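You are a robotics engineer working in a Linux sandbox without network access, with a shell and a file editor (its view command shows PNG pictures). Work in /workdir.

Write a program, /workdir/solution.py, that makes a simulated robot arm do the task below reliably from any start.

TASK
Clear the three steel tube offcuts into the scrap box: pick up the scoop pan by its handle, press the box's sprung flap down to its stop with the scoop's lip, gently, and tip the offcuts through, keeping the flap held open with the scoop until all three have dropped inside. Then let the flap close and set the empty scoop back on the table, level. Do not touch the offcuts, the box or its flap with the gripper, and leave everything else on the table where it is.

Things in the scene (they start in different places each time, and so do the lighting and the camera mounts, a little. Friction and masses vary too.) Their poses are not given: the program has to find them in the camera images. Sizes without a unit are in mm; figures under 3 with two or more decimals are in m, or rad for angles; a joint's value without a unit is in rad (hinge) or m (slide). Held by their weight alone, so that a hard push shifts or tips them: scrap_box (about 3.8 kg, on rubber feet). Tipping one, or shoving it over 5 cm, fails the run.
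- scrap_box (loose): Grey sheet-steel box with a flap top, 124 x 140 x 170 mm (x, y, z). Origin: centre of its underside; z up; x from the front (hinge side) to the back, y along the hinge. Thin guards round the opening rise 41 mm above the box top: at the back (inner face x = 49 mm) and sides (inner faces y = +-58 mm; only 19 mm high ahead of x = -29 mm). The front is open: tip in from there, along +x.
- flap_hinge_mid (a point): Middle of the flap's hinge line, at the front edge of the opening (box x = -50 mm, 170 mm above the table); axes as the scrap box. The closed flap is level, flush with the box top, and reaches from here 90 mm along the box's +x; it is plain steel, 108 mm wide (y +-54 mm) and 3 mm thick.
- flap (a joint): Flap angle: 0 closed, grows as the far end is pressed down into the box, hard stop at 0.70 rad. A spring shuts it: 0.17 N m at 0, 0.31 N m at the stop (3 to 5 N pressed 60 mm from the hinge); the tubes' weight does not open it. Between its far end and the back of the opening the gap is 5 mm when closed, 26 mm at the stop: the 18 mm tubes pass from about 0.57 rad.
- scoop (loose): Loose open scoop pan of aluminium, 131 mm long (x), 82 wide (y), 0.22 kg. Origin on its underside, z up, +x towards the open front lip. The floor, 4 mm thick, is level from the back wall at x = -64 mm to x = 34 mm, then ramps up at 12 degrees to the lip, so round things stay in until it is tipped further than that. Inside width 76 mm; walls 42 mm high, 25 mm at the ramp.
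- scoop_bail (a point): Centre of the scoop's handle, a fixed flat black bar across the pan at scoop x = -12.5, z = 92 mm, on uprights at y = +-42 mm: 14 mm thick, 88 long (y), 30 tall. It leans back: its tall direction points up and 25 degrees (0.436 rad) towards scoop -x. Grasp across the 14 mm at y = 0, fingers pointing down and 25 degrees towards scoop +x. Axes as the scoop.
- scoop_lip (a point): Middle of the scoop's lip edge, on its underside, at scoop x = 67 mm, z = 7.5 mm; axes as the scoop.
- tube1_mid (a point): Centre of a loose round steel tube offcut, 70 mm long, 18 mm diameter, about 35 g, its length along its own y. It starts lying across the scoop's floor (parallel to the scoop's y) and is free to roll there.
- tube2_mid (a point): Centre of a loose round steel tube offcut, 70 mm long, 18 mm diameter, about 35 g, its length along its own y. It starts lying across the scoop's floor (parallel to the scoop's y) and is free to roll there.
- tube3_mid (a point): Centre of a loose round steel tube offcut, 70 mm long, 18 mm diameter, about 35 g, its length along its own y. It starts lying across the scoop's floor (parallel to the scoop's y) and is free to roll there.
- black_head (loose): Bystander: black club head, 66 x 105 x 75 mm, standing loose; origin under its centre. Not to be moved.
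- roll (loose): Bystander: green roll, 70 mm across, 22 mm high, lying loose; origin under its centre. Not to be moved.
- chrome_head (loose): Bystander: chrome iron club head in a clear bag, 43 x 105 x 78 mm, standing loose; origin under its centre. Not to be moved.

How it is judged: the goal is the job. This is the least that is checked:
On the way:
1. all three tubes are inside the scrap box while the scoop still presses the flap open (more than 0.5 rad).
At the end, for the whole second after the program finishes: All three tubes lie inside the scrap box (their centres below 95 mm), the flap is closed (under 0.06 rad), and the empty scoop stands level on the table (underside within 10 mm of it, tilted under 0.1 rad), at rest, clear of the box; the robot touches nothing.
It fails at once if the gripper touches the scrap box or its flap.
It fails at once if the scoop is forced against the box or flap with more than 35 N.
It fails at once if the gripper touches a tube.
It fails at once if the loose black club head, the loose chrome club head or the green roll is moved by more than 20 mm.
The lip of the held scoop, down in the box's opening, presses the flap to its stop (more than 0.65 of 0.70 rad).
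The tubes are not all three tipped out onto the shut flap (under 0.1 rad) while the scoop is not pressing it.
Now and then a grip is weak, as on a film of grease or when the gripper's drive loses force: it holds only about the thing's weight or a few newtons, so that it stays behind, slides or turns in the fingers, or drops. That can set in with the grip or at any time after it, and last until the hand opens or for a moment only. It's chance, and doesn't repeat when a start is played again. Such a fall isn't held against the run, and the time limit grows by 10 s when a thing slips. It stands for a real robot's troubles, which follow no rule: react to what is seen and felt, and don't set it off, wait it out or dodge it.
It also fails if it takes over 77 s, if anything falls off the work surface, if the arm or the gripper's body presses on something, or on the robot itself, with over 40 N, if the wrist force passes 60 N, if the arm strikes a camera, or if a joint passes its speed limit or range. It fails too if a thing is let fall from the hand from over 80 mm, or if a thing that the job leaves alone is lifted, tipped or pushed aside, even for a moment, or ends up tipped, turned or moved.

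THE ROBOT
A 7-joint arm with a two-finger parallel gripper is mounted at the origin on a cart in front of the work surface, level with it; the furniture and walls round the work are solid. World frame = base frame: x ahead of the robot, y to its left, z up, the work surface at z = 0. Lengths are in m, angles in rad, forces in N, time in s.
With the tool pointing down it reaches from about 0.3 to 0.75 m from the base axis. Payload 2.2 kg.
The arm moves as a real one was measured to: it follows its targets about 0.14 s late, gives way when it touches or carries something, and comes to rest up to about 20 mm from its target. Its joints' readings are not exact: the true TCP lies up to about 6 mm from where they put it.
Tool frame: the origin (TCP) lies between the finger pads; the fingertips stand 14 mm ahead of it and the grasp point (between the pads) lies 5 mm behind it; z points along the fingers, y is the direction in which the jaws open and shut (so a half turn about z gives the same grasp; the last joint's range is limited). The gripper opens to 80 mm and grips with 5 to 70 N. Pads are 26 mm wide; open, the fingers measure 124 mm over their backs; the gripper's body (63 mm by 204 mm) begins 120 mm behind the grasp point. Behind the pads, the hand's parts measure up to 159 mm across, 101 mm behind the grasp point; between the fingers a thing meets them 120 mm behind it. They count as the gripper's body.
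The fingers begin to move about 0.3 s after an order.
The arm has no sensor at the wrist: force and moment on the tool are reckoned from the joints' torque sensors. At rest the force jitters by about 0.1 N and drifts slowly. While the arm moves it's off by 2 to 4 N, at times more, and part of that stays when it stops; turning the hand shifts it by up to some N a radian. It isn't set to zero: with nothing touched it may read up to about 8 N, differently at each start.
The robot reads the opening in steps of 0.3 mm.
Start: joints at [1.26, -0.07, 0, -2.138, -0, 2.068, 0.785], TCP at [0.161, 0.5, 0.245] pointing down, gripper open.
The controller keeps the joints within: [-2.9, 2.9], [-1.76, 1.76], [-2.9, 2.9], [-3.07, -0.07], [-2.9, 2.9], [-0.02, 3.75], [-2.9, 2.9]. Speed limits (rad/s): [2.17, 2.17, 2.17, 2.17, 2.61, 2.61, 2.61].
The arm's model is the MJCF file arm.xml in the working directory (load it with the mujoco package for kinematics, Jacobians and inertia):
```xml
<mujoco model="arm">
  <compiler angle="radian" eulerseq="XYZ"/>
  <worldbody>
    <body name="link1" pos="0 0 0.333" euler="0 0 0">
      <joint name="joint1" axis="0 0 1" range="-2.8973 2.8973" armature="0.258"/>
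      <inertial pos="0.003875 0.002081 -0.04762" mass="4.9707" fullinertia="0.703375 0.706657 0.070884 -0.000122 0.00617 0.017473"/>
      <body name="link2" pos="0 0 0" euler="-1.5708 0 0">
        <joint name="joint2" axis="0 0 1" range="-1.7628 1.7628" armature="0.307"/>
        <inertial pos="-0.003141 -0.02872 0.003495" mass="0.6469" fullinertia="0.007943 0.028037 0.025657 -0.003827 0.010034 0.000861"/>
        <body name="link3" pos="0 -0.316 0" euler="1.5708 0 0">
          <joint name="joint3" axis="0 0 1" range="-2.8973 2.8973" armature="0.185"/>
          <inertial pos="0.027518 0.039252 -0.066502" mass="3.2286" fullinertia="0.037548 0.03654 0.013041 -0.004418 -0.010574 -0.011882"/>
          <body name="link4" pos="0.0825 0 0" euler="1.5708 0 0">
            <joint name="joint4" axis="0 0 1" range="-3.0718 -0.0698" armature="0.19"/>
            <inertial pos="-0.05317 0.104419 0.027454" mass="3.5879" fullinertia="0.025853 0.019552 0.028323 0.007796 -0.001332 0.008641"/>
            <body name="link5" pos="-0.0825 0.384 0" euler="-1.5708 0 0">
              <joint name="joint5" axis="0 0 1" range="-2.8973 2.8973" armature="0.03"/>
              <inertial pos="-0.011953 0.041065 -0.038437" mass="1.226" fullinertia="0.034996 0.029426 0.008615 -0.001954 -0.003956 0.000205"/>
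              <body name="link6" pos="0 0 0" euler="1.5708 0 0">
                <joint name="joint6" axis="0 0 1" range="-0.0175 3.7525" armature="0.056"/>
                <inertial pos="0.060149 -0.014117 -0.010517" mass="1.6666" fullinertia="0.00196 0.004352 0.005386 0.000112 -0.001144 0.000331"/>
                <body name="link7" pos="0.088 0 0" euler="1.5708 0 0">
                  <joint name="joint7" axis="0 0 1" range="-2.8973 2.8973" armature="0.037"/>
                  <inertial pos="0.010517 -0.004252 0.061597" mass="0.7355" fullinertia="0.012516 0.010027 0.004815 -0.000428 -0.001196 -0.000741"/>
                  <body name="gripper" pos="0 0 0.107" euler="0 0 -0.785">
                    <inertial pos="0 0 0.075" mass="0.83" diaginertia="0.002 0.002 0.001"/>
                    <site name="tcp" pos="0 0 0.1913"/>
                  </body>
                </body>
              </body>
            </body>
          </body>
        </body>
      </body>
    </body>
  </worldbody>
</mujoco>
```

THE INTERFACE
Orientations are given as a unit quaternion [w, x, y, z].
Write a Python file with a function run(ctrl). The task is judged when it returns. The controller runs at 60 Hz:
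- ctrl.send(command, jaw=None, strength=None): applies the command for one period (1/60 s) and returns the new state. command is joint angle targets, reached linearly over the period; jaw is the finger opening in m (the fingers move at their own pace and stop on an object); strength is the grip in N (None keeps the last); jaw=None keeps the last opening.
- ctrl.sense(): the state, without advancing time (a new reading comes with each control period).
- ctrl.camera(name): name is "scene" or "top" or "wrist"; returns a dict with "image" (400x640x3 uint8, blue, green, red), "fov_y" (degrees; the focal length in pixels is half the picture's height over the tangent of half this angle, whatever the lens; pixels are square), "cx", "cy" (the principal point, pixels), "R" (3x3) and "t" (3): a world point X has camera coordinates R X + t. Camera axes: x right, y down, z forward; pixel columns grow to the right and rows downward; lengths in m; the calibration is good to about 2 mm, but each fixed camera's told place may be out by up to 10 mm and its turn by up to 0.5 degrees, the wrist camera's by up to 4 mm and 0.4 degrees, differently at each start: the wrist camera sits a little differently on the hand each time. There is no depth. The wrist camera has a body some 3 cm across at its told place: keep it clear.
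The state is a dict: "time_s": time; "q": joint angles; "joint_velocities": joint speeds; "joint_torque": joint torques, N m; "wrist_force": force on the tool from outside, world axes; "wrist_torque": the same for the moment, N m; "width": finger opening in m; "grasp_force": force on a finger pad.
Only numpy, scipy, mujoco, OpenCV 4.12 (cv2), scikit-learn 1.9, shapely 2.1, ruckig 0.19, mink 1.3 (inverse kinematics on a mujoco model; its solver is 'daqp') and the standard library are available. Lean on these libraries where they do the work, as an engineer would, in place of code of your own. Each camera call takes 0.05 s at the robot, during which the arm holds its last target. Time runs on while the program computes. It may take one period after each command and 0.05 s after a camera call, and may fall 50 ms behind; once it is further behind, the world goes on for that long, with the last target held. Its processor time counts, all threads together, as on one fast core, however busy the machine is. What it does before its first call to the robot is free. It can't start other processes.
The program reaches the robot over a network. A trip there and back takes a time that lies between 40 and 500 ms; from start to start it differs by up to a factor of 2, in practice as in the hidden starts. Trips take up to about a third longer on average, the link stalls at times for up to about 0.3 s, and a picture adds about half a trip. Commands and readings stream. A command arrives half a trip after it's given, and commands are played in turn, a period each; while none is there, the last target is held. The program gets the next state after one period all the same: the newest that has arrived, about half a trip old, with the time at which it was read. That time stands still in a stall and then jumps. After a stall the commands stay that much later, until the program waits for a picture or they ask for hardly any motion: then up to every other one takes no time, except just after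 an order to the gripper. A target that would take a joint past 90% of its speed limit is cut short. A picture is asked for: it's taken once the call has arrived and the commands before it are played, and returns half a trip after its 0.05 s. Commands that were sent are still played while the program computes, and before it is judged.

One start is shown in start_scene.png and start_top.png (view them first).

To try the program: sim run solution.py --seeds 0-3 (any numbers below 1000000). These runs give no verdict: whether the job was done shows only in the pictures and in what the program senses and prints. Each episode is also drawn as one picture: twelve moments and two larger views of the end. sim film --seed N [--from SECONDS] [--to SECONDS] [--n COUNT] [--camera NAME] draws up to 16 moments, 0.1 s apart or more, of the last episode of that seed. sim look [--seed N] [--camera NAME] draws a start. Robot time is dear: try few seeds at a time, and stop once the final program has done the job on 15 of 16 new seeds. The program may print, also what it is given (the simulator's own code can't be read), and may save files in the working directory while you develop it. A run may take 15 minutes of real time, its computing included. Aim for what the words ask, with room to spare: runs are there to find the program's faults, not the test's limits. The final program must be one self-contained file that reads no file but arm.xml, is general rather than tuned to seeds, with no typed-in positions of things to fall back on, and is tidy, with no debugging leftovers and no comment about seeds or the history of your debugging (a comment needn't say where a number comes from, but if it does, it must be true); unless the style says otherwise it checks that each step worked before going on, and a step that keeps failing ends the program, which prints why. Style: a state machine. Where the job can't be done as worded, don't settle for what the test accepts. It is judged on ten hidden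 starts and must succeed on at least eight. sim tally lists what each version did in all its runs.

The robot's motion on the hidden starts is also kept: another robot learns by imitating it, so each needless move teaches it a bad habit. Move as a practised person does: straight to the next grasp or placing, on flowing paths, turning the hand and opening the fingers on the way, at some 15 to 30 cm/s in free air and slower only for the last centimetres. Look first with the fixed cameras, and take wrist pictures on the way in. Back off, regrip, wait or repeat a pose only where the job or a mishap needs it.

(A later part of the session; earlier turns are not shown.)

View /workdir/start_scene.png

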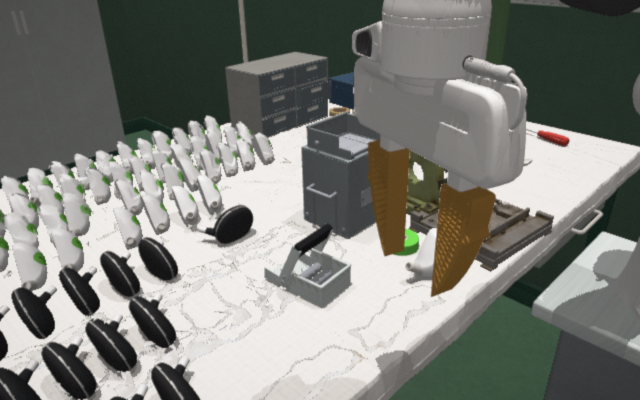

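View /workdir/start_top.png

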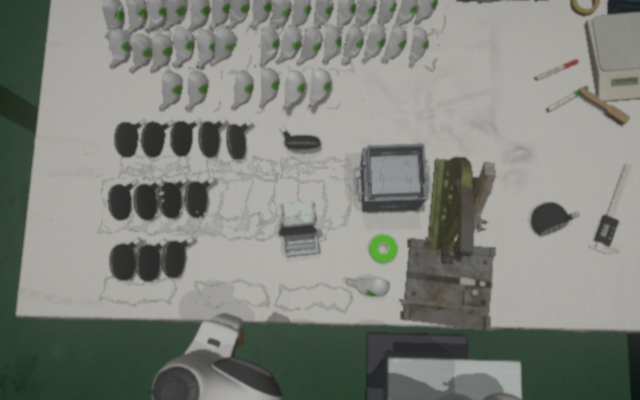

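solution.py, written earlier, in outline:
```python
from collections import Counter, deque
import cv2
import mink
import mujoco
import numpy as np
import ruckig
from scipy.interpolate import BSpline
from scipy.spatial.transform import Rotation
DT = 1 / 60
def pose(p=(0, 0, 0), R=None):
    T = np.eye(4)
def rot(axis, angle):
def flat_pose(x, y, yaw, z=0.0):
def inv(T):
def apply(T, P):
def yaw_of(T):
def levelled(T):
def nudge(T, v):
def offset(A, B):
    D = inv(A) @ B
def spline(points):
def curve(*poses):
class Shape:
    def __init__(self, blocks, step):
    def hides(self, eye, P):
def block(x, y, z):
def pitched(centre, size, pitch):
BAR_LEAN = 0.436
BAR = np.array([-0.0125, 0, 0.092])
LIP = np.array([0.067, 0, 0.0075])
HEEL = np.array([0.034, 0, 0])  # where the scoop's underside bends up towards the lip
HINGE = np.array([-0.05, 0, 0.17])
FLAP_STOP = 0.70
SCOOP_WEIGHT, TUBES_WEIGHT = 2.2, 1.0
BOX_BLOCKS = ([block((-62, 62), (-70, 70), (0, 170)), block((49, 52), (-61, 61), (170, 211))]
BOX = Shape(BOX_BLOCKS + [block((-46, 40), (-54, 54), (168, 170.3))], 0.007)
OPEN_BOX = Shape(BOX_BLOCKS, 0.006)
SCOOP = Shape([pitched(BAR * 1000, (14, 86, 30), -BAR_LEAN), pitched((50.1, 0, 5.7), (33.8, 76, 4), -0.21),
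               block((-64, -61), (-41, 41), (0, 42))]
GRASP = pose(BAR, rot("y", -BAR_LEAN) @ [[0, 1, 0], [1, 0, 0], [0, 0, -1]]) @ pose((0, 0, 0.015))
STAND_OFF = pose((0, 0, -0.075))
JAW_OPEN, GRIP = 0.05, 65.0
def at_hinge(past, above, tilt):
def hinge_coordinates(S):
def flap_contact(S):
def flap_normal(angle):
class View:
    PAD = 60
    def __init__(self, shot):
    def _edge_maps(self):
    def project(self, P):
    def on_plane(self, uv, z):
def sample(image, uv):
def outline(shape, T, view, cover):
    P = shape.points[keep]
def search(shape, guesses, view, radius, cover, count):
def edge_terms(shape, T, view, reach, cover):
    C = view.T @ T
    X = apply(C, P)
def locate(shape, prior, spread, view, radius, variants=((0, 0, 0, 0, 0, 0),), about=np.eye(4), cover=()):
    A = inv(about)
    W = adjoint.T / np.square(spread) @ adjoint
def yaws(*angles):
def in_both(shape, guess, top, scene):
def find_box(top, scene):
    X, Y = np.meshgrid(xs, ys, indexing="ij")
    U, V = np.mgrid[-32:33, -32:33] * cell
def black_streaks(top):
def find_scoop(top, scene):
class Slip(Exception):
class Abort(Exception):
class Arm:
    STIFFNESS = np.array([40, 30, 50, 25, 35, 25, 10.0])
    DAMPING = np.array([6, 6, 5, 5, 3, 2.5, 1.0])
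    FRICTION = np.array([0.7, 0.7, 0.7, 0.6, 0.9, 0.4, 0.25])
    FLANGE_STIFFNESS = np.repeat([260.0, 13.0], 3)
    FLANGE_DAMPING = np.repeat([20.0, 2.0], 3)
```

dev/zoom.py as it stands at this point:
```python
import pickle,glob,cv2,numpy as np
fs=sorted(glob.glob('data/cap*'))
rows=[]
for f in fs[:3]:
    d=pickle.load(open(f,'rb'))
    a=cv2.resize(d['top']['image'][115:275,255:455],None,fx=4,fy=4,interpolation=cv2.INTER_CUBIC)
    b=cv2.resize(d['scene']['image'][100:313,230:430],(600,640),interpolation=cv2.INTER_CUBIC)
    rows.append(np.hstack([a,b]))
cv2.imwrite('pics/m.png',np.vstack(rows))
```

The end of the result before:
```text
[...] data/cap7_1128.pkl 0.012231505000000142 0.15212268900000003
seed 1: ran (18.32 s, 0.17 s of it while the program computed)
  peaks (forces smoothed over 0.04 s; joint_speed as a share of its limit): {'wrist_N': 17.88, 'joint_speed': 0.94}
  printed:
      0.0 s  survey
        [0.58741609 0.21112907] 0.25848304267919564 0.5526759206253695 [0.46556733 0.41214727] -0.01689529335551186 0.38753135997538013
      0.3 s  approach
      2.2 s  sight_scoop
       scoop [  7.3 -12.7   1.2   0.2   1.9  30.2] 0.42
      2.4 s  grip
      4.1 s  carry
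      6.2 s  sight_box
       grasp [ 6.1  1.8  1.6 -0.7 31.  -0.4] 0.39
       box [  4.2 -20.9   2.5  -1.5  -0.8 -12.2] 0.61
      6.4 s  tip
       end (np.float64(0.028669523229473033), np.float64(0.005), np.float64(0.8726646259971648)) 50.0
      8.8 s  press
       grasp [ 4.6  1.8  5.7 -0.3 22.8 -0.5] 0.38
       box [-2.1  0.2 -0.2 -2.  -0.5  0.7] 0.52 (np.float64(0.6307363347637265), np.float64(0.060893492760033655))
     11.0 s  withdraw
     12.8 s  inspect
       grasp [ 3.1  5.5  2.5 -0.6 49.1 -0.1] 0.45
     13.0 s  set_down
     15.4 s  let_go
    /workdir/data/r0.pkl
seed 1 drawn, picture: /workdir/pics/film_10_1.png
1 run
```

View /workdir/pics/film_10_1.png

```bash
cd /workdir; cat > dev/an.py <<'E'
import sys,pickle; sys.path.insert(0,'.')
import numpy as np, solution as s
from solution import *
class F:
    def sense(x): return dict(q=np.zeros(7),wrist_force=np.zeros(3))
A=Arm(F()); r=pickle.load(open('data/r%s.pkl'%sys.argv[1],'rb')); L=r['log']
states=sys.argv[3].split(',') if len(sys.argv)>3 else None
f0=None
def I(a,k=1000): return ' '.join('%4d'%round(x*k) for x in a)
for i in range(0,len(L),int(sys.argv[2])):
    l=L[i]
    if l['state']=='tip' and f0 is None: f0=l['wrist_force']
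    if states and l['state'] not in states: continue
    T=A.fk(l['q']); refs=[A.fk(x['ref']) for x in L[max(0,i-25):i+1]]
    k=np.argmin([np.linalg.norm(x['ref']-l['q']) for x in L[max(0,i-25):i+1]]); Rf=refs[k]
    S=inv(l['box'])@T@inv(l['grasp']); Sr=inv(l['box'])@Rf@inv(l['grasp'])
    f=np.mean([x['wrist_force'] for x in L[max(0,i-4):i+1]],0); f=(f-(0 if f0 is None else f0))@l['box'][:3,:3]
    print('%5.2f %-8s lag%2d err'%(l['time_s'],l['state'][:8],len(refs)-1-k),I(S[:3,3]-Sr[:3,3]),I(offset(Sr,S)[3:]),'| h',I(hinge_coordinates(S)),'flap %.2f %.3f'%flap_contact(S),'| F',I(f,10),'| v%.2f'%np.abs(l['joint_velocities']).max(),np.abs(l['joint_velocities']).argmax()+1,'w%.1f g%.0f'%(l['width']*1000,l['grasp_force']),'| trim',I(l['trim']))
E
python dev/an.py 0 6
cat > dev/sh.py <<'E'
import sys,pickle; sys.path.insert(0,'.')
import numpy as np,cv2
ims=[]
for n in sys.argv[1:]:
    r=pickle.load(open('data/r%s.pkl'%n,'rb'))
    for x in r['shots']:
        if x[0]=='wrist':
            i=cv2.resize(x[1]['image'][60:400,100:560],None,fx=1.05 if len(sys.argv)>2 else 2,fy=1.05 if len(sys.argv)>2 else 2,interpolation=cv2.INTER_CUBIC); cv2.putText(i,n+' '+x[4],(5,20),0,.6,(0,0,255),2); ims.append(i)
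k=4 if len(sys.argv)>2 else 2
while len(ims)%k: ims.append(ims[0]*0)
cv2.imwrite('pics/m.png',np.vstack([np.hstack(ims[i:i+k]) for i in range(0,len(ims),k)]))
E
python dev/sh.py 0
```

View /workdir/pics/m.png

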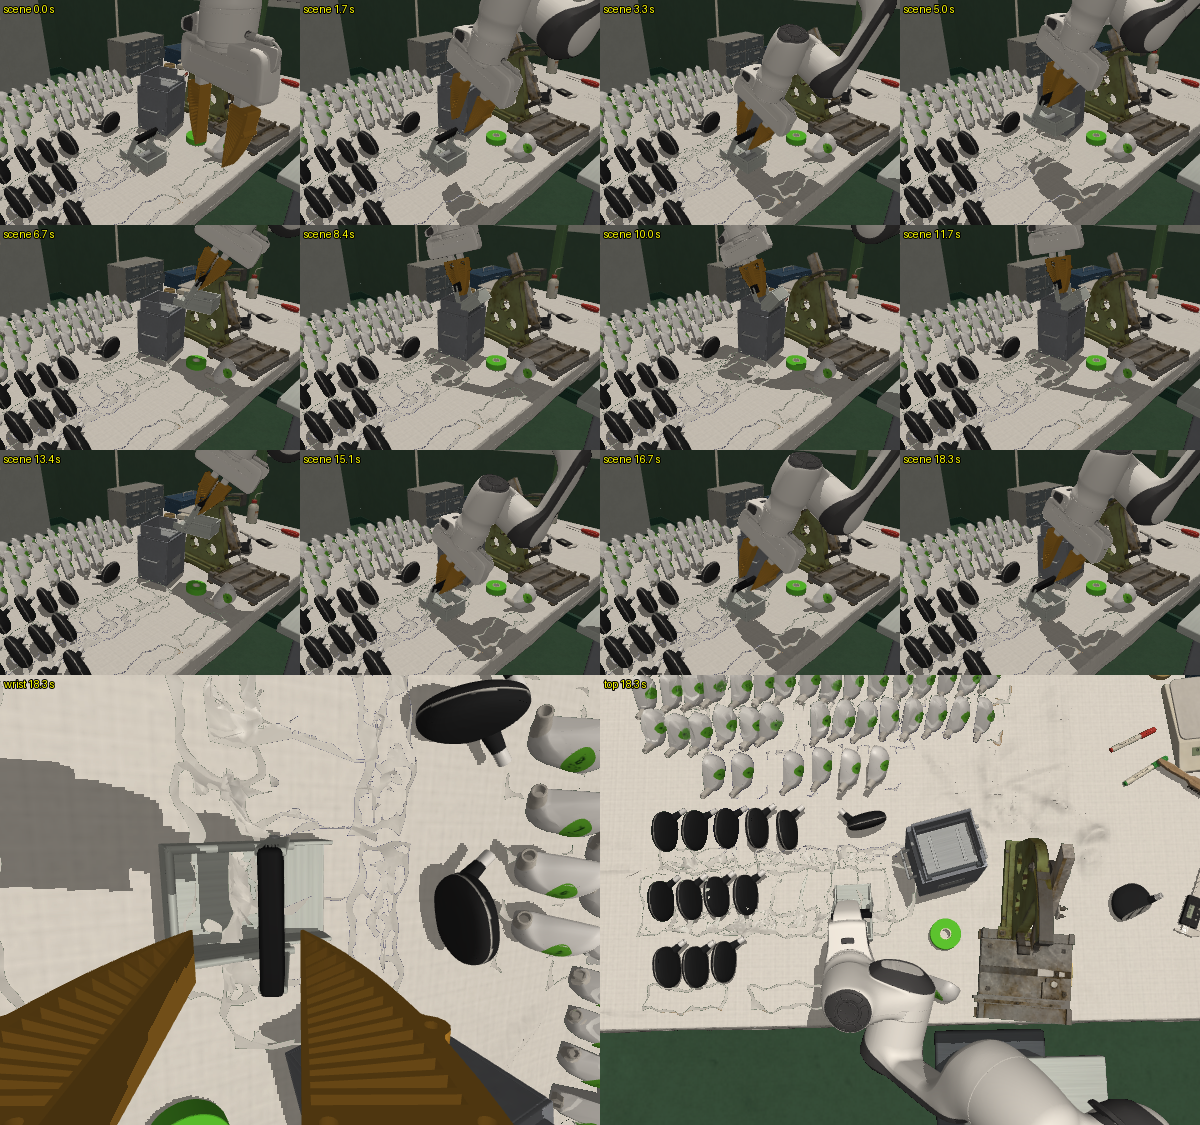

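```text
 0.47 approach lag 0 err    0    0    0    0    0    0 | h -402 -202  505 flap -1.00 0.287 | F   -7  -17   -3 | v0.00 4 w80.6 g0 | trim    0    0    0    0    0    0    0
 0.57 approach lag 6 err    0    0    0    0    0    0 | h -402 -202  505 flap -1.00 0.287 | F   -8  -18   -4 | v0.00 2 w80.6 g0 | trim    0    0    0    0    0    0    0
 0.67 approach lag11 err    0    0    0    0    0    0 | h -402 -202  505 flap -1.00 0.287 | F   -6  -18   -4 | v0.01 4 w80.6 g0 | trim    0    0    0    0    0    0    0
 0.77 approach lag10 err    0   -1   -1   -2   -1   -1 | h -400 -200  501 flap -1.00 0.286 | F  -14  -10   -4 | v0.13 5 w80.6 g0 | trim    0    0    0    0    0    0    0
 0.87 approach lag 8 err   -1   -1   -1   -5   -4    1 | h -392 -190  479 flap -1.00 0.278 | F  -22    1    0 | v0.27 5 w78.3 g0 | trim    0    0    0    0    1    1    0
 0.97 approach lag 7 err   -1   -1   -2   -6   -4    2 | h -375 -174  443 flap -1.00 0.262 | F  -23   10    3 | v0.38 5 w69.5 g0 | trim   -1   -1    0    0    1    1   -1
 1.07 approach lag 6 err   -3    2   -1   -5    1    0 | h -351 -154  396 flap -1.00 0.241 | F  -22   -5    9 | v0.48 5 w59.9 g0 | trim   -1   -2   -1    0    3    2   -1
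 1.17 approach lag 6 err   -1    1   -1   -4    1    1 | h -321 -133  343 flap -1.00 0.215 | F  -12    0    1 | v0.53 5 w51.8 g0 | trim   -1   -3   -2   -1    3    2   -1
 1.27 approach lag 6 err    1    0   -1   -2    0    1 | h -287 -114  289 flap -1.00 0.188 | F  -14    2   12 | v0.56 5 w50.3 g0 | trim   -1   -4   -3   -2    2    3   -1
 1.36 approach lag 6 err    0   -1    1    1    4   -2 | h -256  -99  241 flap -1.00 0.164 | F  -14   -1   17 | v0.57 5 w50.1 g0 | trim    0   -4   -3   -2    2    3    0
 1.47 approach lag 6 err    2   -3    1    2   -1    1 | h -221  -85  186 flap -1.00 0.139 | F  -13   -1    9 | v0.60 5 w50.1 g0 | trim    2   -3   -3   -1    1    2    1
 1.57 approach lag 6 err    1   -3    2    4   -1    1 | h -188  -77  139 flap -1.00 0.117 | F  -10    2   12 | v0.57 5 w50.1 g0 | trim    3   -1   -3    1    1    1    3
 1.67 approach lag 7 err    0   -4    1    3    1    0 | h -162  -75  104 flap -1.00 0.103 | F  -12    3    9 | v0.57 5 w50.1 g0 | trim    4    2   -2    4    0    1    4
 1.77 approach lag 8 err    1   -3    1    2   -2    4 | h -135  -74   65 flap -1.00 0.091 | F  -22    3   16 | v0.66 5 w50.1 g0 | trim    5    5   -2    6   -1    0    6
 1.87 approach lag 8 err    0   -2    1    1   -2    9 | h -108  -77   32 flap -1.00 0.085 | F  -28    7   18 | v0.60 5 w50.1 g0 | trim    6    7   -2    8   -1   -1    8
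 1.97 approach lag 8 err    1   -3   -1    0    0    9 | h  -87  -87   12 flap -1.00 0.090 | F   -5    1   24 | v0.47 5 w50.1 g0 | trim    7    9   -2   10   -1   -3   11
 2.07 approach lag 6 err   -1   -5   -3   -1    6    3 | h  -76 -100    7 flap 1.42 0.094 | F   -7   -1   17 | v0.34 2 w50.1 g0 | trim    8   10   -1   13   -1   -6   14
 2.17 approach lag 0 err    1   -5   -8   -3    8   -1 | h  -72 -110    9 flap 1.40 0.105 | F  -12   -7    4 | v0.23 2 w50.1 g0 | trim   10   10    0   15   -2   -8   17
 2.47 grip     lag 0 err    4    5   -7    6    5    1 | h  -72 -111    5 flap 1.36 0.105 | F  -13    0    0 | v0.03 4 w50.1 g0 | trim   11    4    0   13   -2  -12   17
 2.57 grip     lag 0 err    4    8   -5    7    4    0 | h  -71 -111    4 flap 1.36 0.104 | F  -16    2   -3 | v0.01 3 w50.1 g0 | trim   12   -3    0    8   -2  -15   16
 2.67 grip     lag 2 err    2    9   -2    7    3   -2 | h  -71 -110    3 flap 1.35 0.104 | F  -15    0   -4 | v0.05 5 w50.1 g0 | trim   10   -8   -1    3   -4  -16   14
 2.77 grip     lag 7 err    3    8   -1    2   -2    2 | h  -68 -109   -2 flap 1.34 0.104 | F  -21   14   -1 | v0.16 5 w50.1 g0 | trim    8  -12   -2   -2   -6  -15   13
 2.87 grip     lag 9 err    4    4    2   -4   -8    4 | h  -62 -110   -8 flap 1.31 0.108 | F  -22   25   16 | v0.26 5 w50.1 g0 | trim    7  -16   -2   -7   -5  -13   11
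 2.97 grip     lag 9 err    4    0    4   -6  -11    4 | h  -52 -119  -11 flap 1.27 0.118 | F  -29   17   24 | v0.33 6 w50.1 g0 | trim    6  -17   -3  -10   -2  -11   10
 3.07 grip     lag 8 err    3   -3    5   -5   -8    1 | h  -44 -133   -9 flap 1.51 0.135 | F  -11    8   32 | v0.37 6 w50.1 g0 | trim    7  -16   -4  -12    1   -8    9
 3.17 grip     lag 8 err    0   -6    1   -5   -2   -2 | h  -37 -151   -2 flap 1.49 0.152 | F   -8    7   20 | v0.37 2 w50.1 g0 | trim    9  -14   -5  -11    3   -6    9
 3.26 grip     lag 8 err   -3   -7   -3   -4    5   -5 | h  -34 -165    5 flap 1.48 0.166 | F   -3   -2   14 | v0.31 2 w50.1 g0 | trim   12  -13   -6   -9    4   -7    9
 3.37 grip     lag 5 err   -4   -6   -6   -5   11   -6 | h  -32 -175   12 flap 1.48 0.176 | F  -13   -1   12 | v0.15 2 w50.1 g0 | trim   14  -13   -6   -6    4   -7   10
 3.47 grip     lag 5 err   -3   -4   -7   -3   12   -6 | h  -31 -176   12 flap 1.48 0.177 | F  -15    4   16 | v0.03 4 w50.1 g0 | trim   16  -15   -6   -4    3   -9   11
 3.57 grip     lag11 err   -1   -2   -5    0    8   -4 | h  -29 -175    8 flap 1.46 0.175 | F   -8    3    5 | v0.05 4 w50.1 g0 | trim   18  -17   -6   -4    2  -10   12
 3.67 grip     lag17 err    1    0   -3    3    5   -2 | h  -28 -173    5 flap 1.45 0.173 | F   -6    0   -1 | v0.04 4 w47.1 g0 | trim   19  -19   -6   -4    1  -11   12
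 3.77 grip     lag23 err    2    2   -2    5    2    0 | h  -28 -172    3 flap 1.44 0.172 | F   -8    1   -8 | v0.02 4 w38.4 g0 | trim   19  -19   -6   -4    1  -11   12
 3.87 grip     lag25 err    3    3   -1    5    1    1 | h  -27 -171    2 flap 1.44 0.172 | F   -8    7  -11 | v0.01 1 w28.5 g0 | trim   19  -19   -6   -4    1  -11   12
 3.97 grip     lag25 err    3    3   -1    5    1    2 | h  -27 -171    1 flap 1.44 0.172 | F   -9    5   -7 | v0.00 5 w18.6 g0 | trim   19  -19   -6   -4    1  -11   12
 4.07 grip     lag25 err    3    3   -1    6    1    2 | h  -27 -171    1 flap 1.44 0.171 | F  -13    6   -7 | v0.01 5 w11.6 g65 | trim   19  -19   -6   -4    1  -11   12
 4.16 carry    lag 3 err    3    3   -1    5    1    2 | h  -27 -171    1 flap 1.44 0.171 | F  -13    6  -10 | v0.00 2 w11.6 g65 | trim   19  -20   -6   -6    1  -12   13
 4.27 carry    lag 9 err    3    3   -1    6    0    2 | h  -27 -171    0 flap 1.43 0.171 | F  -14    5  -36 | v0.02 4 w11.6 g65 | trim   19  -23   -7   -8    0  -14   13
 4.37 carry    lag15 err    4    4    1    8   -2    2 | h  -27 -169   -2 flap 1.43 0.170 | F  -15   12  -51 | v0.06 2 w11.6 g65 | trim   20  -25   -7  -11   -1  -15   14
 4.47 carry    lag11 err    5    3    4    7   -5   -2 | h  -27 -163   -6 flap 1.42 0.164 | F  -17    8  -61 | v0.24 5 w11.6 g65 | trim   20  -26   -7  -13   -1  -16   14
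 4.57 carry    lag 9 err    4    2    3    3   -4   -5 | h  -28 -151   -5 flap 1.41 0.152 | F   -4    3  -61 | v0.44 5 w11.6 g65 | trim   20  -27   -7  -17   -2  -15   14
 4.67 carry    lag 8 err    2    2    2   -1   -2   -5 | h  -30 -132   -3 flap 1.41 0.134 | F   -6   -1  -49 | v0.55 7 w11.6 g65 | trim   19  -28   -7  -20   -3  -13   13
 4.77 carry    lag 7 err   -1    3   -1   -4    0   -4 | h  -33 -108   -2 flap 1.42 0.110 | F   -2    7  -48 | v0.63 7 w11.6 g65 | trim   17  -29   -7  -22   -4  -11   12
 4.87 carry    lag 7 err   -3    3    1   -5   -1   -1 | h  -35  -79   -4 flap 1.43 0.081 | F    4    3  -36 | v0.71 2 w11.6 g65 | trim   14  -29   -6  -23   -3   -8   10
 4.97 carry    lag 6 err   -3    3    1   -4   -3   -1 | h  -37  -49   -9 flap 1.45 0.050 | F   -5    3  -38 | v0.73 2 w11.6 g65 | trim    9  -28   -4  -23   -3   -5    8
 5.06 carry    lag 7 err   -4    3    5   -2   -5    3 | h  -37  -23  -15 flap 0.46 0.036 | F   -2   12  -26 | v0.74 2 w11.6 g65 | trim    5  -27   -3  -23   -1   -2    4
 5.17 carry    lag 6 err   -3    5    4   -1   -5    2 | h  -39    3  -21 flap -0.42 0.025 | F   12   19  -19 | v0.79 2 w11.6 g65 | trim    1  -24   -2  -23    1    1    1
 5.27 carry    lag 6 err   -3    7    5    1   -5    5 | h  -40   21  -27 flap -1.00 0.029 | F    5   38  -20 | v0.90 7 w11.6 g65 | trim   -3  -22   -2  -24    2    4   -2
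 5.37 carry    lag 6 err   -3    5    6   -2   -3    4 | h  -43   33  -30 flap -1.00 0.045 | F   -4   31  -12 | v0.98 7 w11.6 g65 | trim   -7  -20   -2  -26    3    7   -4
 5.47 carry    lag 6 err   -4    0    5    0   -5    3 | h  -45   39  -36 flap -1.00 0.055 | F   -8   16  -12 | v1.01 7 w11.6 g65 | trim  -10  -17   -2  -26    4   11   -5
 5.57 carry    lag 5 err   -3   -1    2    1   -5   -3 | h  -48   39  -41 flap -1.00 0.060 | F    1   17  -18 | v1.02 7 w11.6 g65 | trim  -12  -13   -1  -24    5   12   -8
 5.67 carry    lag 5 err   -4   -4   -2    1   -5   -6 | h  -51   38  -42 flap -1.00 0.062 | F  -14   16  -25 | v1.02 7 w11.6 g65 | trim  -13   -8    0  -20    8   12  -11
 5.77 carry    lag 5 err   -5   -6   -5    0   -3   -7 | h  -54   35  -42 flap -1.00 0.064 | F   -8   11  -22 | v0.99 7 w11.6 g65 | trim  -12   -4    0  -14   10    9  -13
 5.87 carry    lag 4 err   -5   -5   -6   -1   -2   -8 | h  -54   34  -42 flap -1.00 0.064 | F   -8    6  -30 | v0.85 7 w11.6 g65 | trim  -11   -1    1   -7   13    6  -16
 5.97 carry    lag 2 err   -3   -5   -5   -2   -2   -9 | h  -53   35  -42 flap -1.00 0.064 | F  -13   15  -27 | v0.63 7 w11.6 g65 | trim   -9    2    2   -1   15    2  -18
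 6.07 carry    lag 0 err   -2   -8   -5   -2   -1   -8 | h  -52   35  -41 flap -1.00 0.063 | F   -7    5  -22 | v0.39 7 w11.6 g65 | trim   -7    4    3    3   17   -1  -19
 6.17 carry    lag 0 err   -1  -11   -5    0   -1   -6 | h  -51   36  -41 flap -1.00 0.062 | F   -4    7  -27 | v0.16 7 w11.6 g65 | trim   -4    5    5    7   18   -5  -16
 6.43 tip      lag 0 err   -1   -1   -3    1   -3    8 | h  -58   36  -43 flap -1.00 0.068 | F   -3   -2    1 | v0.08 3 w11.6 g65 | trim   -1    5    7   11   16   -8  -11
 6.53 tip      lag 0 err   -2    1   -2    0   -5   11 | h  -57   37  -44 flap -1.00 0.068 | F    3   -9   -3 | v0.02 3 w11.6 g65 | trim    1    7    5   14   13  -12   -6
 6.63 tip      lag 5 err   -2    1   -1    0   -6   11 | h  -56   38  -46 flap -1.00 0.068 | F    4  -11   -8 | v0.06 4 w11.6 g65 | trim    3   10    3   19   10  -15   -1
 6.73 tip      lag 8 err    0    2    2    3   -9    8 | h  -52   41  -49 flap -1.00 0.066 | F  -14   -5   -3 | v0.22 4 w11.6 g65 | trim    4   12    1   22    7  -17    3
 6.83 tip      lag 9 err    1    3    6    5   -9    2 | h  -42   43  -48 flap -1.00 0.060 | F  -15    1    2 | v0.44 2 w11.6 g65 | trim    4   15    0   22    4  -18    5
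 6.93 tip      lag 9 err    3    3    7    6   -8   -1 | h  -26   43  -47 flap -1.00 0.050 | F   -9    3    6 | v0.64 2 w11.6 g65 | trim    4   16   -1   21    2  -17    6
 7.03 tip      lag 7 err    1    3    7    4   -4   -3 | h   -8   38  -42 flap -1.00 0.039 | F    3   -6   15 | v0.72 2 w11.6 g65 | trim    4   18   -2   18    0  -15    5
 7.13 tip      lag 6 err    1    2    3    1    1   -4 | h    9   30  -33 flap -0.76 0.056 | F   -8   -8   14 | v0.71 2 w11.6 g65 | trim    3   19   -3   16    0  -12    3
 7.23 tip      lag 5 err    0    2    0   -1    3   -4 | h   24   20  -21 flap -0.47 0.064 | F   -5   -5    7 | v0.67 2 w11.6 g65 | trim    3   18   -3   14    1  -10    0
 7.33 tip      lag 5 err    2    0   -3   -1   -2   -4 | h   37   10   -2 flap -0.24 0.072 | F   -5   -6   12 | v0.63 2 w11.6 g65 | trim    2   16   -4   13    3  -10   -3
 7.43 tip      lag 6 err    3   -2   -9   -2    3   -3 | h   43   -1   43 flap 0.08 0.043 | F  -15   -5   36 | v0.74 4 w11.6 g65 | trim    3   12   -4   12    4  -14   -4
 7.53 tip      lag 6 err    6   -3   -5   -3   -4   -1 | h   47    0  100 flap 0.10 0.047 | F   -4   -2   40 | v1.17 6 w11.6 g65 | trim    3    7   -4   11    5  -19   -4
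 7.63 tip      lag 6 err    4   -2   -1   -3    1    0 | h   45    3  174 flap 0.11 0.045 | F   17   -5   34 | v1.23 6 w11.6 g65 | trim    4    2   -3    9    6  -22   -4
 7.73 tip      lag 5 err   -1   -2   -1   -3   -1    1 | h   39    3  253 flap 0.18 0.039 | F   29  -12   49 | v1.14 6 w11.6 g65 | trim    3    2   -2    9    7  -23   -3
 7.83 tip      lag 6 err   -4   -1   -1   -3    9    2 | h   35    2  320 flap 0.27 0.035 | F   35  -13   63 | v1.06 6 w11.6 g65 | trim    2    4    0   12    7  -24   -3
 7.93 tip      lag 6 err   -6    0    0   -3   14    3 | h   33    2  395 flap 0.34 0.033 | F   40  -17   59 | v1.07 6 w11.6 g65 | trim    1    4    1   12    7  -20   -2
 8.03 tip      lag 6 err   -5    1    1   -2   11    3 | h   31    3  463 flap 0.37 0.032 | F   51  -19   68 | v1.14 4 w11.6 g65 | trim    0    5    2   12    7  -16   -1
 8.13 tip      lag 6 err   -4    1    2   -1    8    2 | h   31    4  529 flap 0.39 0.031 | F   51   -7   66 | v1.19 4 w11.6 g65 | trim   -1    5    2   12    7  -13   -1
 8.23 tip      lag 6 err   -3    1    1    1    6    3 | h   30    4  597 flap 0.47 0.030 | F   62   -2   60 | v1.28 4 w11.6 g65 | trim   -2    6    3   12    7  -11   -1
 8.33 tip      lag 6 err   -3    1    1    2    3    4 | h   30    4  664 flap 0.54 0.030 | F   61   -8   61 | v1.42 4 w11.6 g65 | trim   -2    8    2   13    6   -9    0
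 8.43 tip      lag 6 err   -2    1    0    2    0    7 | h   30    4  731 flap 0.61 0.030 | F   71   -4   58 | v1.59 4 w11.6 g65 | trim   -1    9    2   16    5  -10    1
 8.53 tip      lag 7 err   -1    1   -1    2    8   10 | h   29    4  793 flap 0.67 0.030 | F   81   -1   63 | v1.74 4 w11.6 g65 | trim   -1   10    2   17    4   -9    2
 8.63 tip      lag 6 err   -1    1   -1    1    2   11 | h   30    3  846 flap 0.74 0.030 | F   88    3   67 | v1.72 4 w11.6 g65 | trim    0    8    1   15    3   -7    4
 8.73 tip      lag 2 err    2    1   -4    2   -1   10 | h   33    4  871 flap 0.76 0.033 | F  101   -1   90 | v1.06 4 w11.6 g65 | trim    0    7    1   15    2   -8    6
 8.83 press    lag 4 err    5    0   -7    2    0    7 | h   37    5  873 flap 0.75 0.037 | F  100    2   79 | v0.19 4 w11.6 g65 | trim    1    1    1    8    1   -7    8
 8.93 press    lag10 err    5    0   -7    3   -1    6 | h   37    5  872 flap 0.74 0.038 | F   80    0   50 | v0.01 7 w11.6 g65 | trim    2  -10    0   -7    0   -3    9
 9.03 press    lag16 err    6    0   -7    4   -1    5 | h   37    5  872 flap 0.74 0.038 | F   80   -1   35 | v0.01 7 w11.6 g65 | trim    3  -21    0  -22   -1    1   10
 9.13 press    lag21 err    5    1   -6    4   -1    4 | h   37    5  871 flap 0.73 0.037 | F   82   -3   28 | v0.04 4 w11.6 g65 | trim    3  -32   -1  -37   -2    5   10
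 9.23 press    lag25 err    4    1   -5    4    0    3 | h   35    5  873 flap 0.73 0.036 | F   85   -5   24 | v0.08 4 w11.6 g65 | trim    4  -42   -1  -51   -3    9   10
 9.33 press    lag25 err    3    0   -4    5    3    3 | h   33    5  875 flap 0.73 0.033 | F   89    2   16 | v0.11 4 w11.6 g65 | trim    5  -46   -2  -58   -4   11   10
 9.43 press    lag25 err    0    0   -2    5    6    3 | h   30    4  878 flap 0.74 0.031 | F   88   -1   11 | v0.12 4 w11.6 g65 | trim    5  -46   -2  -58   -4   11   10
 9.53 press    lag25 err   -1    0    0    4    9    2 | h   28    4  881 flap 0.76 0.028 | F  100   -5   17 | v0.08 4 w11.6 g65 | trim    5  -46   -2  -58   -4   11   10
 9.63 press    lag25 err   -3    0    0    4   10    2 | h   27    3  883 flap 0.77 0.027 | F  112   -2   28 | v0.03 4 w11.6 g65 | trim    5  -46   -2  -58   -4   11   10
 9.73 press    lag25 err   -3    0    0    4   11    2 | h   27    3  884 flap 0.78 0.027 | F  124   -2   39 | v0.00 4 w11.6 g65 | trim    5  -46   -2  -58   -4   11   10
 9.83 press    lag25 err   -3    0    0    4   12    2 | h   27    3  884 flap 0.78 0.027 | F  130   -2   52 | v0.00 6 w11.6 g65 | trim    5  -46   -2  -58   -4   11   10
 9.93 press    lag25 err   -3    0    0    4   12    2 | h   27    3  884 flap 0.78 0.027 | F  133   -2   61 | v0.00 1 w11.6 g65 | trim    5  -46   -2  -58   -4   11   10
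10.03 press    lag25 err   -3    0    0    4   12    2 | h   27    3  885 flap 0.79 0.027 | F  137   -1   70 | v0.00 2 w11.6 g65 | trim    5  -46   -2  -58   -4   11   10
10.13 press    lag25 err   -3    0    0    4   12    2 | h   27    3  885 flap 0.79 0.027 | F  142   -2   80 | v0.00 7 w11.6 g65 | trim    5  -46   -2  -58   -4   11   10
10.23 press    lag25 err   -3    0    0    4   12    2 | h   26    2  885 flap 0.79 0.027 | F  149   -3   90 | v0.01 4 w11.6 g65 | trim    5  -46   -2  -58   -4   11   10
10.33 press    lag25 err   -3    0    0    4   13    2 | h   26    2  885 flap 0.80 0.027 | F  155   -3   98 | v0.01 4 w11.6 g65 | trim    5  -46   -2  -58   -4   11   10
10.43 press    lag25 err   -3    0    0    4   13    2 | h   26    2  885 flap 0.80 0.027 | F  160   -3  106 | v0.00 4 w11.6 g65 | trim    5  -46   -2  -58   -4   11   10
10.53 press    lag25 err   -3    0    0    4   13    2 | h   26    2  885 flap 0.80 0.026 | F  161   -4  106 | v0.00 2 w11.6 g65 | trim    5  -46   -2  -58   -4   11   10
10.63 press    lag25 err   -3    0    0    4   13    2 | h   26    2  885 flap 0.80 0.026 | F  162   -4  106 | v0.00 3 w11.6 g65 | trim    5  -46   -2  -58   -4   11   10
10.72 press    lag25 err   -3    0    0    4   13    2 | h   26    2  885 flap 0.80 0.026 | F  160   -4  106 | v0.00 4 w11.6 g65 | trim    5  -46   -2  -58   -4   11   10
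10.83 press    lag25 err   -3    0    0    4   13    2 | h   26    2  885 flap 0.80 0.026 | F  161   -4  106 | v0.00 4 w11.6 g65 | trim    5  -46   -2  -58   -4   11   10
11.09 withdraw lag25 err   -3    0    0    4   13    2 | h   25    6  885 flap 0.66 0.059 | F  161   -5  106 | v0.00 5 w11.6 g65 | trim    5  -47   -2  -59   -4   13   10
11.19 withdraw lag25 err   -2    1    0    5    8    2 | h   26    7  880 flap 0.63 0.060 | F  131   -4   75 | v0.06 6 w11.6 g65 | trim    6  -50   -2  -62   -5   16   10
11.29 withdraw lag 9 err    0    1    0    6    1    2 | h   27    8  872 flap 0.61 0.062 | F   63   -9   18 | v0.52 4 w11.6 g65 | trim    7  -51   -3  -64   -6   18   10
11.39 withdraw lag 8 err    2    1   -4   10   -3    1 | h   31    9  848 flap 0.60 0.066 | F   68   -8   16 | v1.13 4 w11.6 g65 | trim    8  -51   -4  -64   -7   17    9
11.49 withdraw lag 8 err    3    2   -7   13    1   -3 | h   33    9  810 flap 0.56 0.068 | F   74  -11   14 | v1.54 4 w11.6 g65 | trim    9  -53   -4  -64   -9   15    8
11.59 withdraw lag 9 err    4    1   -8    9   -2   -7 | h   32   10  751 flap 0.48 0.068 | F   80   -6   -7 | v1.80 4 w11.6 g65 | trim   10  -55   -5  -63  -11   11    6
11.69 withdraw lag 9 err    4    1   -7    4   -3   -8 | h   30   14  669 flap 0.34 0.066 | F   71  -12  -15 | v1.95 4 w11.6 g65 | trim   11  -59   -6  -64  -11    8    4
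11.79 withdraw lag 8 err    5    1   -3   -2   -8   -7 | h   25   21  565 flap 0.11 0.064 | F   63   -6  -17 | v2.04 4 w11.6 g65 | trim   10  -61   -6  -63  -10    4    1
11.89 withdraw lag 7 err    3    1    5   -6  -18   -2 | h   14   30  457 flap -0.21 0.060 | F   52  -13   -3 | v1.88 4 w11.6 g65 | trim   10  -61   -7  -64   -8    0   -1
11.99 withdraw lag 5 err   -4    1   11   -7    1    3 | h   -1   36  369 flap -0.57 0.054 | F   43  -10   11 | v1.70 4 w11.6 g65 | trim    9  -58   -8  -64   -7    1   -3
12.09 withdraw lag 4 err  -11    1   11   -6   12    7 | h  -14   38  291 flap -0.89 0.049 | F   33  -10   21 | v1.54 4 w11.6 g65 | trim    8  -51   -8  -64   -5    8   -3
12.19 withdraw lag 4 err  -14   -1    6   -5   13   10 | h  -23   35  218 flap -1.00 0.042 | F   31   -5   14 | v1.39 4 w11.6 g65 | trim    7  -43   -8  -62   -5   18   -2
12.28 withdraw lag 4 err  -13   -2    0   -5   19   12 | h  -29   32  153 flap -1.00 0.043 | F   22   -1   23 | v1.27 4 w11.6 g65 | trim    8  -37   -9  -61   -6   28    1
12.39 withdraw lag 3 err   -9   -2   -7   -4   20   11 | h  -36   28   81 flap -1.00 0.045 | F   23  -12   15 | v1.15 4 w11.6 g65 | trim    8  -34   -9  -58   -7   33    6
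12.49 withdraw lag 2 err   -4   -1  -10   -2   16   10 | h  -43   27   20 flap -1.00 0.051 | F   19   -5   25 | v1.00 4 w11.6 g65 | trim    9  -35   -8  -55   -9   35   11
12.59 withdraw lag 0 err   -5    0  -11    0    5    9 | h  -52   28  -26 flap -1.00 0.060 | F   14   -1   20 | v0.73 4 w11.6 g65 | trim    9  -38   -8  -52  -10   32   15
12.69 withdraw lag 0 err  -11    1  -11    1  -13    7 | h  -61   30  -52 flap -1.00 0.068 | F    4    5   18 | v0.41 2 w11.6 g65 | trim    8  -35   -7  -42  -11   25   17
12.79 withdraw lag 0 err  -15    1   -9    3  -23    5 | h  -64   34  -63 flap -1.00 0.073 | F   -7    0   12 | v0.13 2 w11.6 g65 | trim    7  -23   -7  -24  -10   14   16
13.05 set_down lag 0 err   -8    2    1    6  -39    2 | h  -59   40  -79 flap -1.00 0.071 | F    0  -14   12 | v0.06 4 w11.6 g65 | trim    5   -8   -7   -6   -9    2   15
13.15 set_down lag 5 err   -7    2    2    6  -40    2 | h  -57   41  -80 flap -1.00 0.070 | F   -4  -11   11 | v0.06 4 w11.6 g65 | trim    4    7   -7   10   -8   -9   13
13.25 set_down lag 8 err   -6    1    2    5  -34    0 | h  -56   41  -74 flap -1.00 0.070 | F  -10  -13   13 | v0.13 4 w11.6 g65 | trim    3   21   -6   24   -7  -19   12
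13.35 set_down lag 8 err   -4   -2    2    3  -25   -3 | h  -55   40  -65 flap -1.00 0.068 | F   -5  -22   18 | v0.34 7 w11.6 g65 | trim    2   32   -6   36   -6  -27   11
13.45 set_down lag 8 err    0   -3    2    1  -14   -6 | h  -52   39  -54 flap -1.00 0.065 | F    1  -37   24 | v0.65 7 w11.6 g65 | trim    2   40   -4   43   -4  -32    9
13.55 set_down lag 7 err    2   -6    1    0   -1   -7 | h  -49   38  -41 flap -1.00 0.061 | F   11  -31   21 | v0.94 7 w11.6 g65 | trim    3   42   -2   45   -2  -33    9
13.65 set_down lag 6 err    3   -7    0   -2   10   -6 | h  -48   36  -29 flap -1.00 0.058 | F    7  -31   13 | v1.10 7 w11.6 g65 | trim    3   40    2   42   -1  -32   11
13.75 set_down lag 5 err    2   -6   -1   -4   16   -3 | h  -48   34  -20 flap -1.00 0.055 | F    8  -14   11 | v1.12 7 w11.6 g65 | trim    3   36    4   37   -2  -28   13
13.85 set_down lag 5 err    1   -1   -2   -5   17    0 | h  -48   32  -17 flap -1.00 0.051 | F   12  -15    7 | v1.08 7 w11.6 g65 | trim    4   32    6   32   -4  -23   17
13.95 set_down lag 5 err   -1    2   -2   -6   14    2 | h  -47   29  -17 flap -1.00 0.045 | F   -2  -11   11 | v1.06 7 w11.6 g65 | trim    3   28    7   28   -7  -18   20
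14.05 set_down lag 5 err   -2    4    0   -5    9    3 | h  -47   23  -17 flap -1.00 0.037 | F    0  -15   25 | v1.03 7 w11.6 g65 | trim    2   25    7   24   -9  -14   22
14.14 set_down lag 5 err   -3    4    4   -3    3    6 | h  -46   15  -18 flap -1.00 0.026 | F   -4  -10   30 | v0.97 7 w11.6 g65 | trim    0   24    6   21  -10  -10   22
14.25 set_down lag 5 err   -2    8    6   -4    1   -1 | h  -46   -3  -14 flap -0.11 0.021 | F    3   -5   39 | v0.84 7 w11.6 g65 | trim   -3   24    5   18  -11   -5   21
14.35 set_down lag 5 err    2   10    6   -1   -1   -3 | h  -42  -28  -11 flap 0.59 0.039 | F   -9    0   37 | v0.80 2 w11.6 g65 | trim   -5   24    2   12  -12    2   18
14.45 set_down lag 4 err    4    8    6   -1    0   -1 | h  -39  -59   -5 flap 1.42 0.061 | F   -1    2   25 | v0.73 2 w11.6 g65 | trim   -7   21    0    4  -13    8   17
14.55 set_down lag 4 err    5    4    0   -2    3   -1 | h  -36  -91    1 flap 1.42 0.093 | F    5    0   20 | v0.64 2 w11.6 g65 | trim   -8   18   -1   -3  -16   13   18
14.65 set_down lag 4 err    4    0   -4   -4    6   -2 | h  -35 -122    5 flap 1.44 0.124 | F    9   -4   19 | v0.67 5 w11.6 g65 | trim  -10   13    1   -9  -20   15   21
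14.75 set_down lag 4 err    3   -3   -9   -4    9   -2 | h  -35 -150    9 flap 1.47 0.151 | F   10  -13   20 | v0.68 5 w11.6 g65 | trim  -11    7    3  -12  -22   14   24
14.85 set_down lag 2 err    0   -6  -10   -3   14   -2 | h  -36 -172   14 flap 1.50 0.173 | F    7  -10   13 | v0.54 5 w11.6 g65 | trim   -9    2    4  -14  -24   12   28
14.95 set_down lag 0 err    5   -3   -3    8   -1    1 | h  -32 -175   -1 flap 1.46 0.174 | F  -11    3   70 | v0.29 5 w11.6 g65 | trim   -6   -1    4  -15  -25    8   30
15.05 set_down lag 0 err    6   -4   -2    7   -7    2 | h  -33 -174   -7 flap 1.46 0.174 | F  -18  -10   74 | v0.08 5 w11.6 g65 | trim   -2   -4    5  -16  -21    3   30
15.15 set_down lag 3 err    6   -4   -2    7   -7    2 | h  -33 -174   -7 flap 1.46 0.174 | F  -21  -14   77 | v0.00 6 w11.6 g65 | trim    0   -5    5  -16  -18    1   28
15.25 set_down lag 9 err    6   -3   -2    7   -7    2 | h  -33 -174   -7 flap 1.46 0.174 | F  -12  -16   81 | v0.00 1 w11.6 g65 | trim    0   -5    5  -16  -18    1   28
15.35 set_down lag15 err    6   -3   -2    7   -7    2 | h  -33 -174   -7 flap 1.46 0.174 | F   -7  -17   85 | v0.00 2 w11.6 g65 | trim    0   -5    5  -16  -18    1   28
15.45 let_go   lag21 err    6   -3   -2    7   -7    2 | h  -33 -174   -7 flap 1.46 0.174 | F   -6  -18   86 | v0.00 4 w11.6 g65 | trim    0   -5    5  -16  -18    1   28
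15.53 let_go   lag25 err    6   -3   -2    7   -7    2 | h  -33 -174   -7 flap 1.46 0.174 | F   -6  -18   85 | v0.00 2 w11.6 g65 | trim    0   -5    5  -16  -18    1   28
15.65 let_go   lag25 err    6   -3   -2    7   -7    2 | h  -33 -174   -7 flap 1.46 0.174 | F   -6  -18   84 | v0.00 6 w11.6 g65 | trim    0   -5    5  -16  -18    1   28
15.75 let_go   lag25 err    6   -3   -2    7   -7    2 | h  -33 -174   -7 flap 1.46 0.174 | F   -7  -18   85 | v0.00 7 w11.6 g65 | trim    0   -5    5  -16  -18    1   28
15.85 let_go   lag25 err    6   -3   -2    7   -7    2 | h  -33 -174   -7 flap 1.46 0.174 | F  -13  -15   64 | v0.02 4 w15.7 g0 | trim    0   -5    5  -16  -18    1   28
15.95 let_go   lag25 err    4   -3   -4    5   -4    3 | h  -34 -176   -4 flap 1.47 0.176 | F  -10   -8   39 | v0.03 4 w25.0 g0 | trim    0   -5    5  -16  -18    1   28
16.05 let_go   lag 5 err    2   -4   -5    4   -2    3 | h  -35 -177   -2 flap 1.48 0.177 | F  -11  -10   44 | v0.01 2 w34.9 g0 | trim    3   -8    5  -16  -11   -4   25
16.15 let_go   lag11 err    2   -3   -6    4   -1    3 | h  -36 -178   -1 flap 1.49 0.178 | F   -8  -14   47 | v0.00 1 w44.8 g0 | trim    6  -11    5  -16   -5   -9   21
16.25 let_go   lag17 err    2   -3   -6    4   -1    4 | h  -36 -178   -1 flap 1.49 0.178 | F   -8  -17   48 | v0.02 1 w49.5 g0 | trim    9  -14    6  -16    2  -13   17
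16.35 let_go   lag23 err   -2   -2   -5    3    4   -3 | h  -40 -177    4 flap 1.51 0.177 | F    2  -17   36 | v0.29 5 w50.1 g0 | trim   12  -16    6  -15    7  -18   13
16.45 let_go   lag15 err   -6   -1   -6   -2   12   -8 | h  -47 -171   12 flap 1.35 0.168 | F    8  -23   20 | v0.45 5 w50.1 g0 | trim   13  -17    6  -14    8  -19   12
16.55 let_go   lag12 err   -7    2   -9   -7   15   -8 | h  -57 -156   16 flap 1.39 0.152 | F    6  -12   16 | v0.53 2 w50.1 g0 | trim   11  -20    6  -13    5  -19   11
16.64 let_go   lag12 err   -8    4   -6   -8   13   -7 | h  -66 -138   14 flap 1.43 0.133 | F    6   -4   26 | v0.59 2 w50.1 g0 | trim    8  -23    6  -13    3  -16    8
16.75 let_go   lag 9 err   -7    5   -4   -8    6   -4 | h  -74 -116    7 flap 1.47 0.110 | F   -5   -9   36 | v0.52 2 w50.1 g0 | trim    5  -25    5  -14    1  -13    5
16.85 let_go   lag 0 err   -7    4    2   -6   -2   -2 | h  -78 -100   -2 flap 1.50 0.094 | F   -5   -9   35 | v0.34 2 w50.1 g0 | trim    1  -25    4  -14    2   -9    0
```

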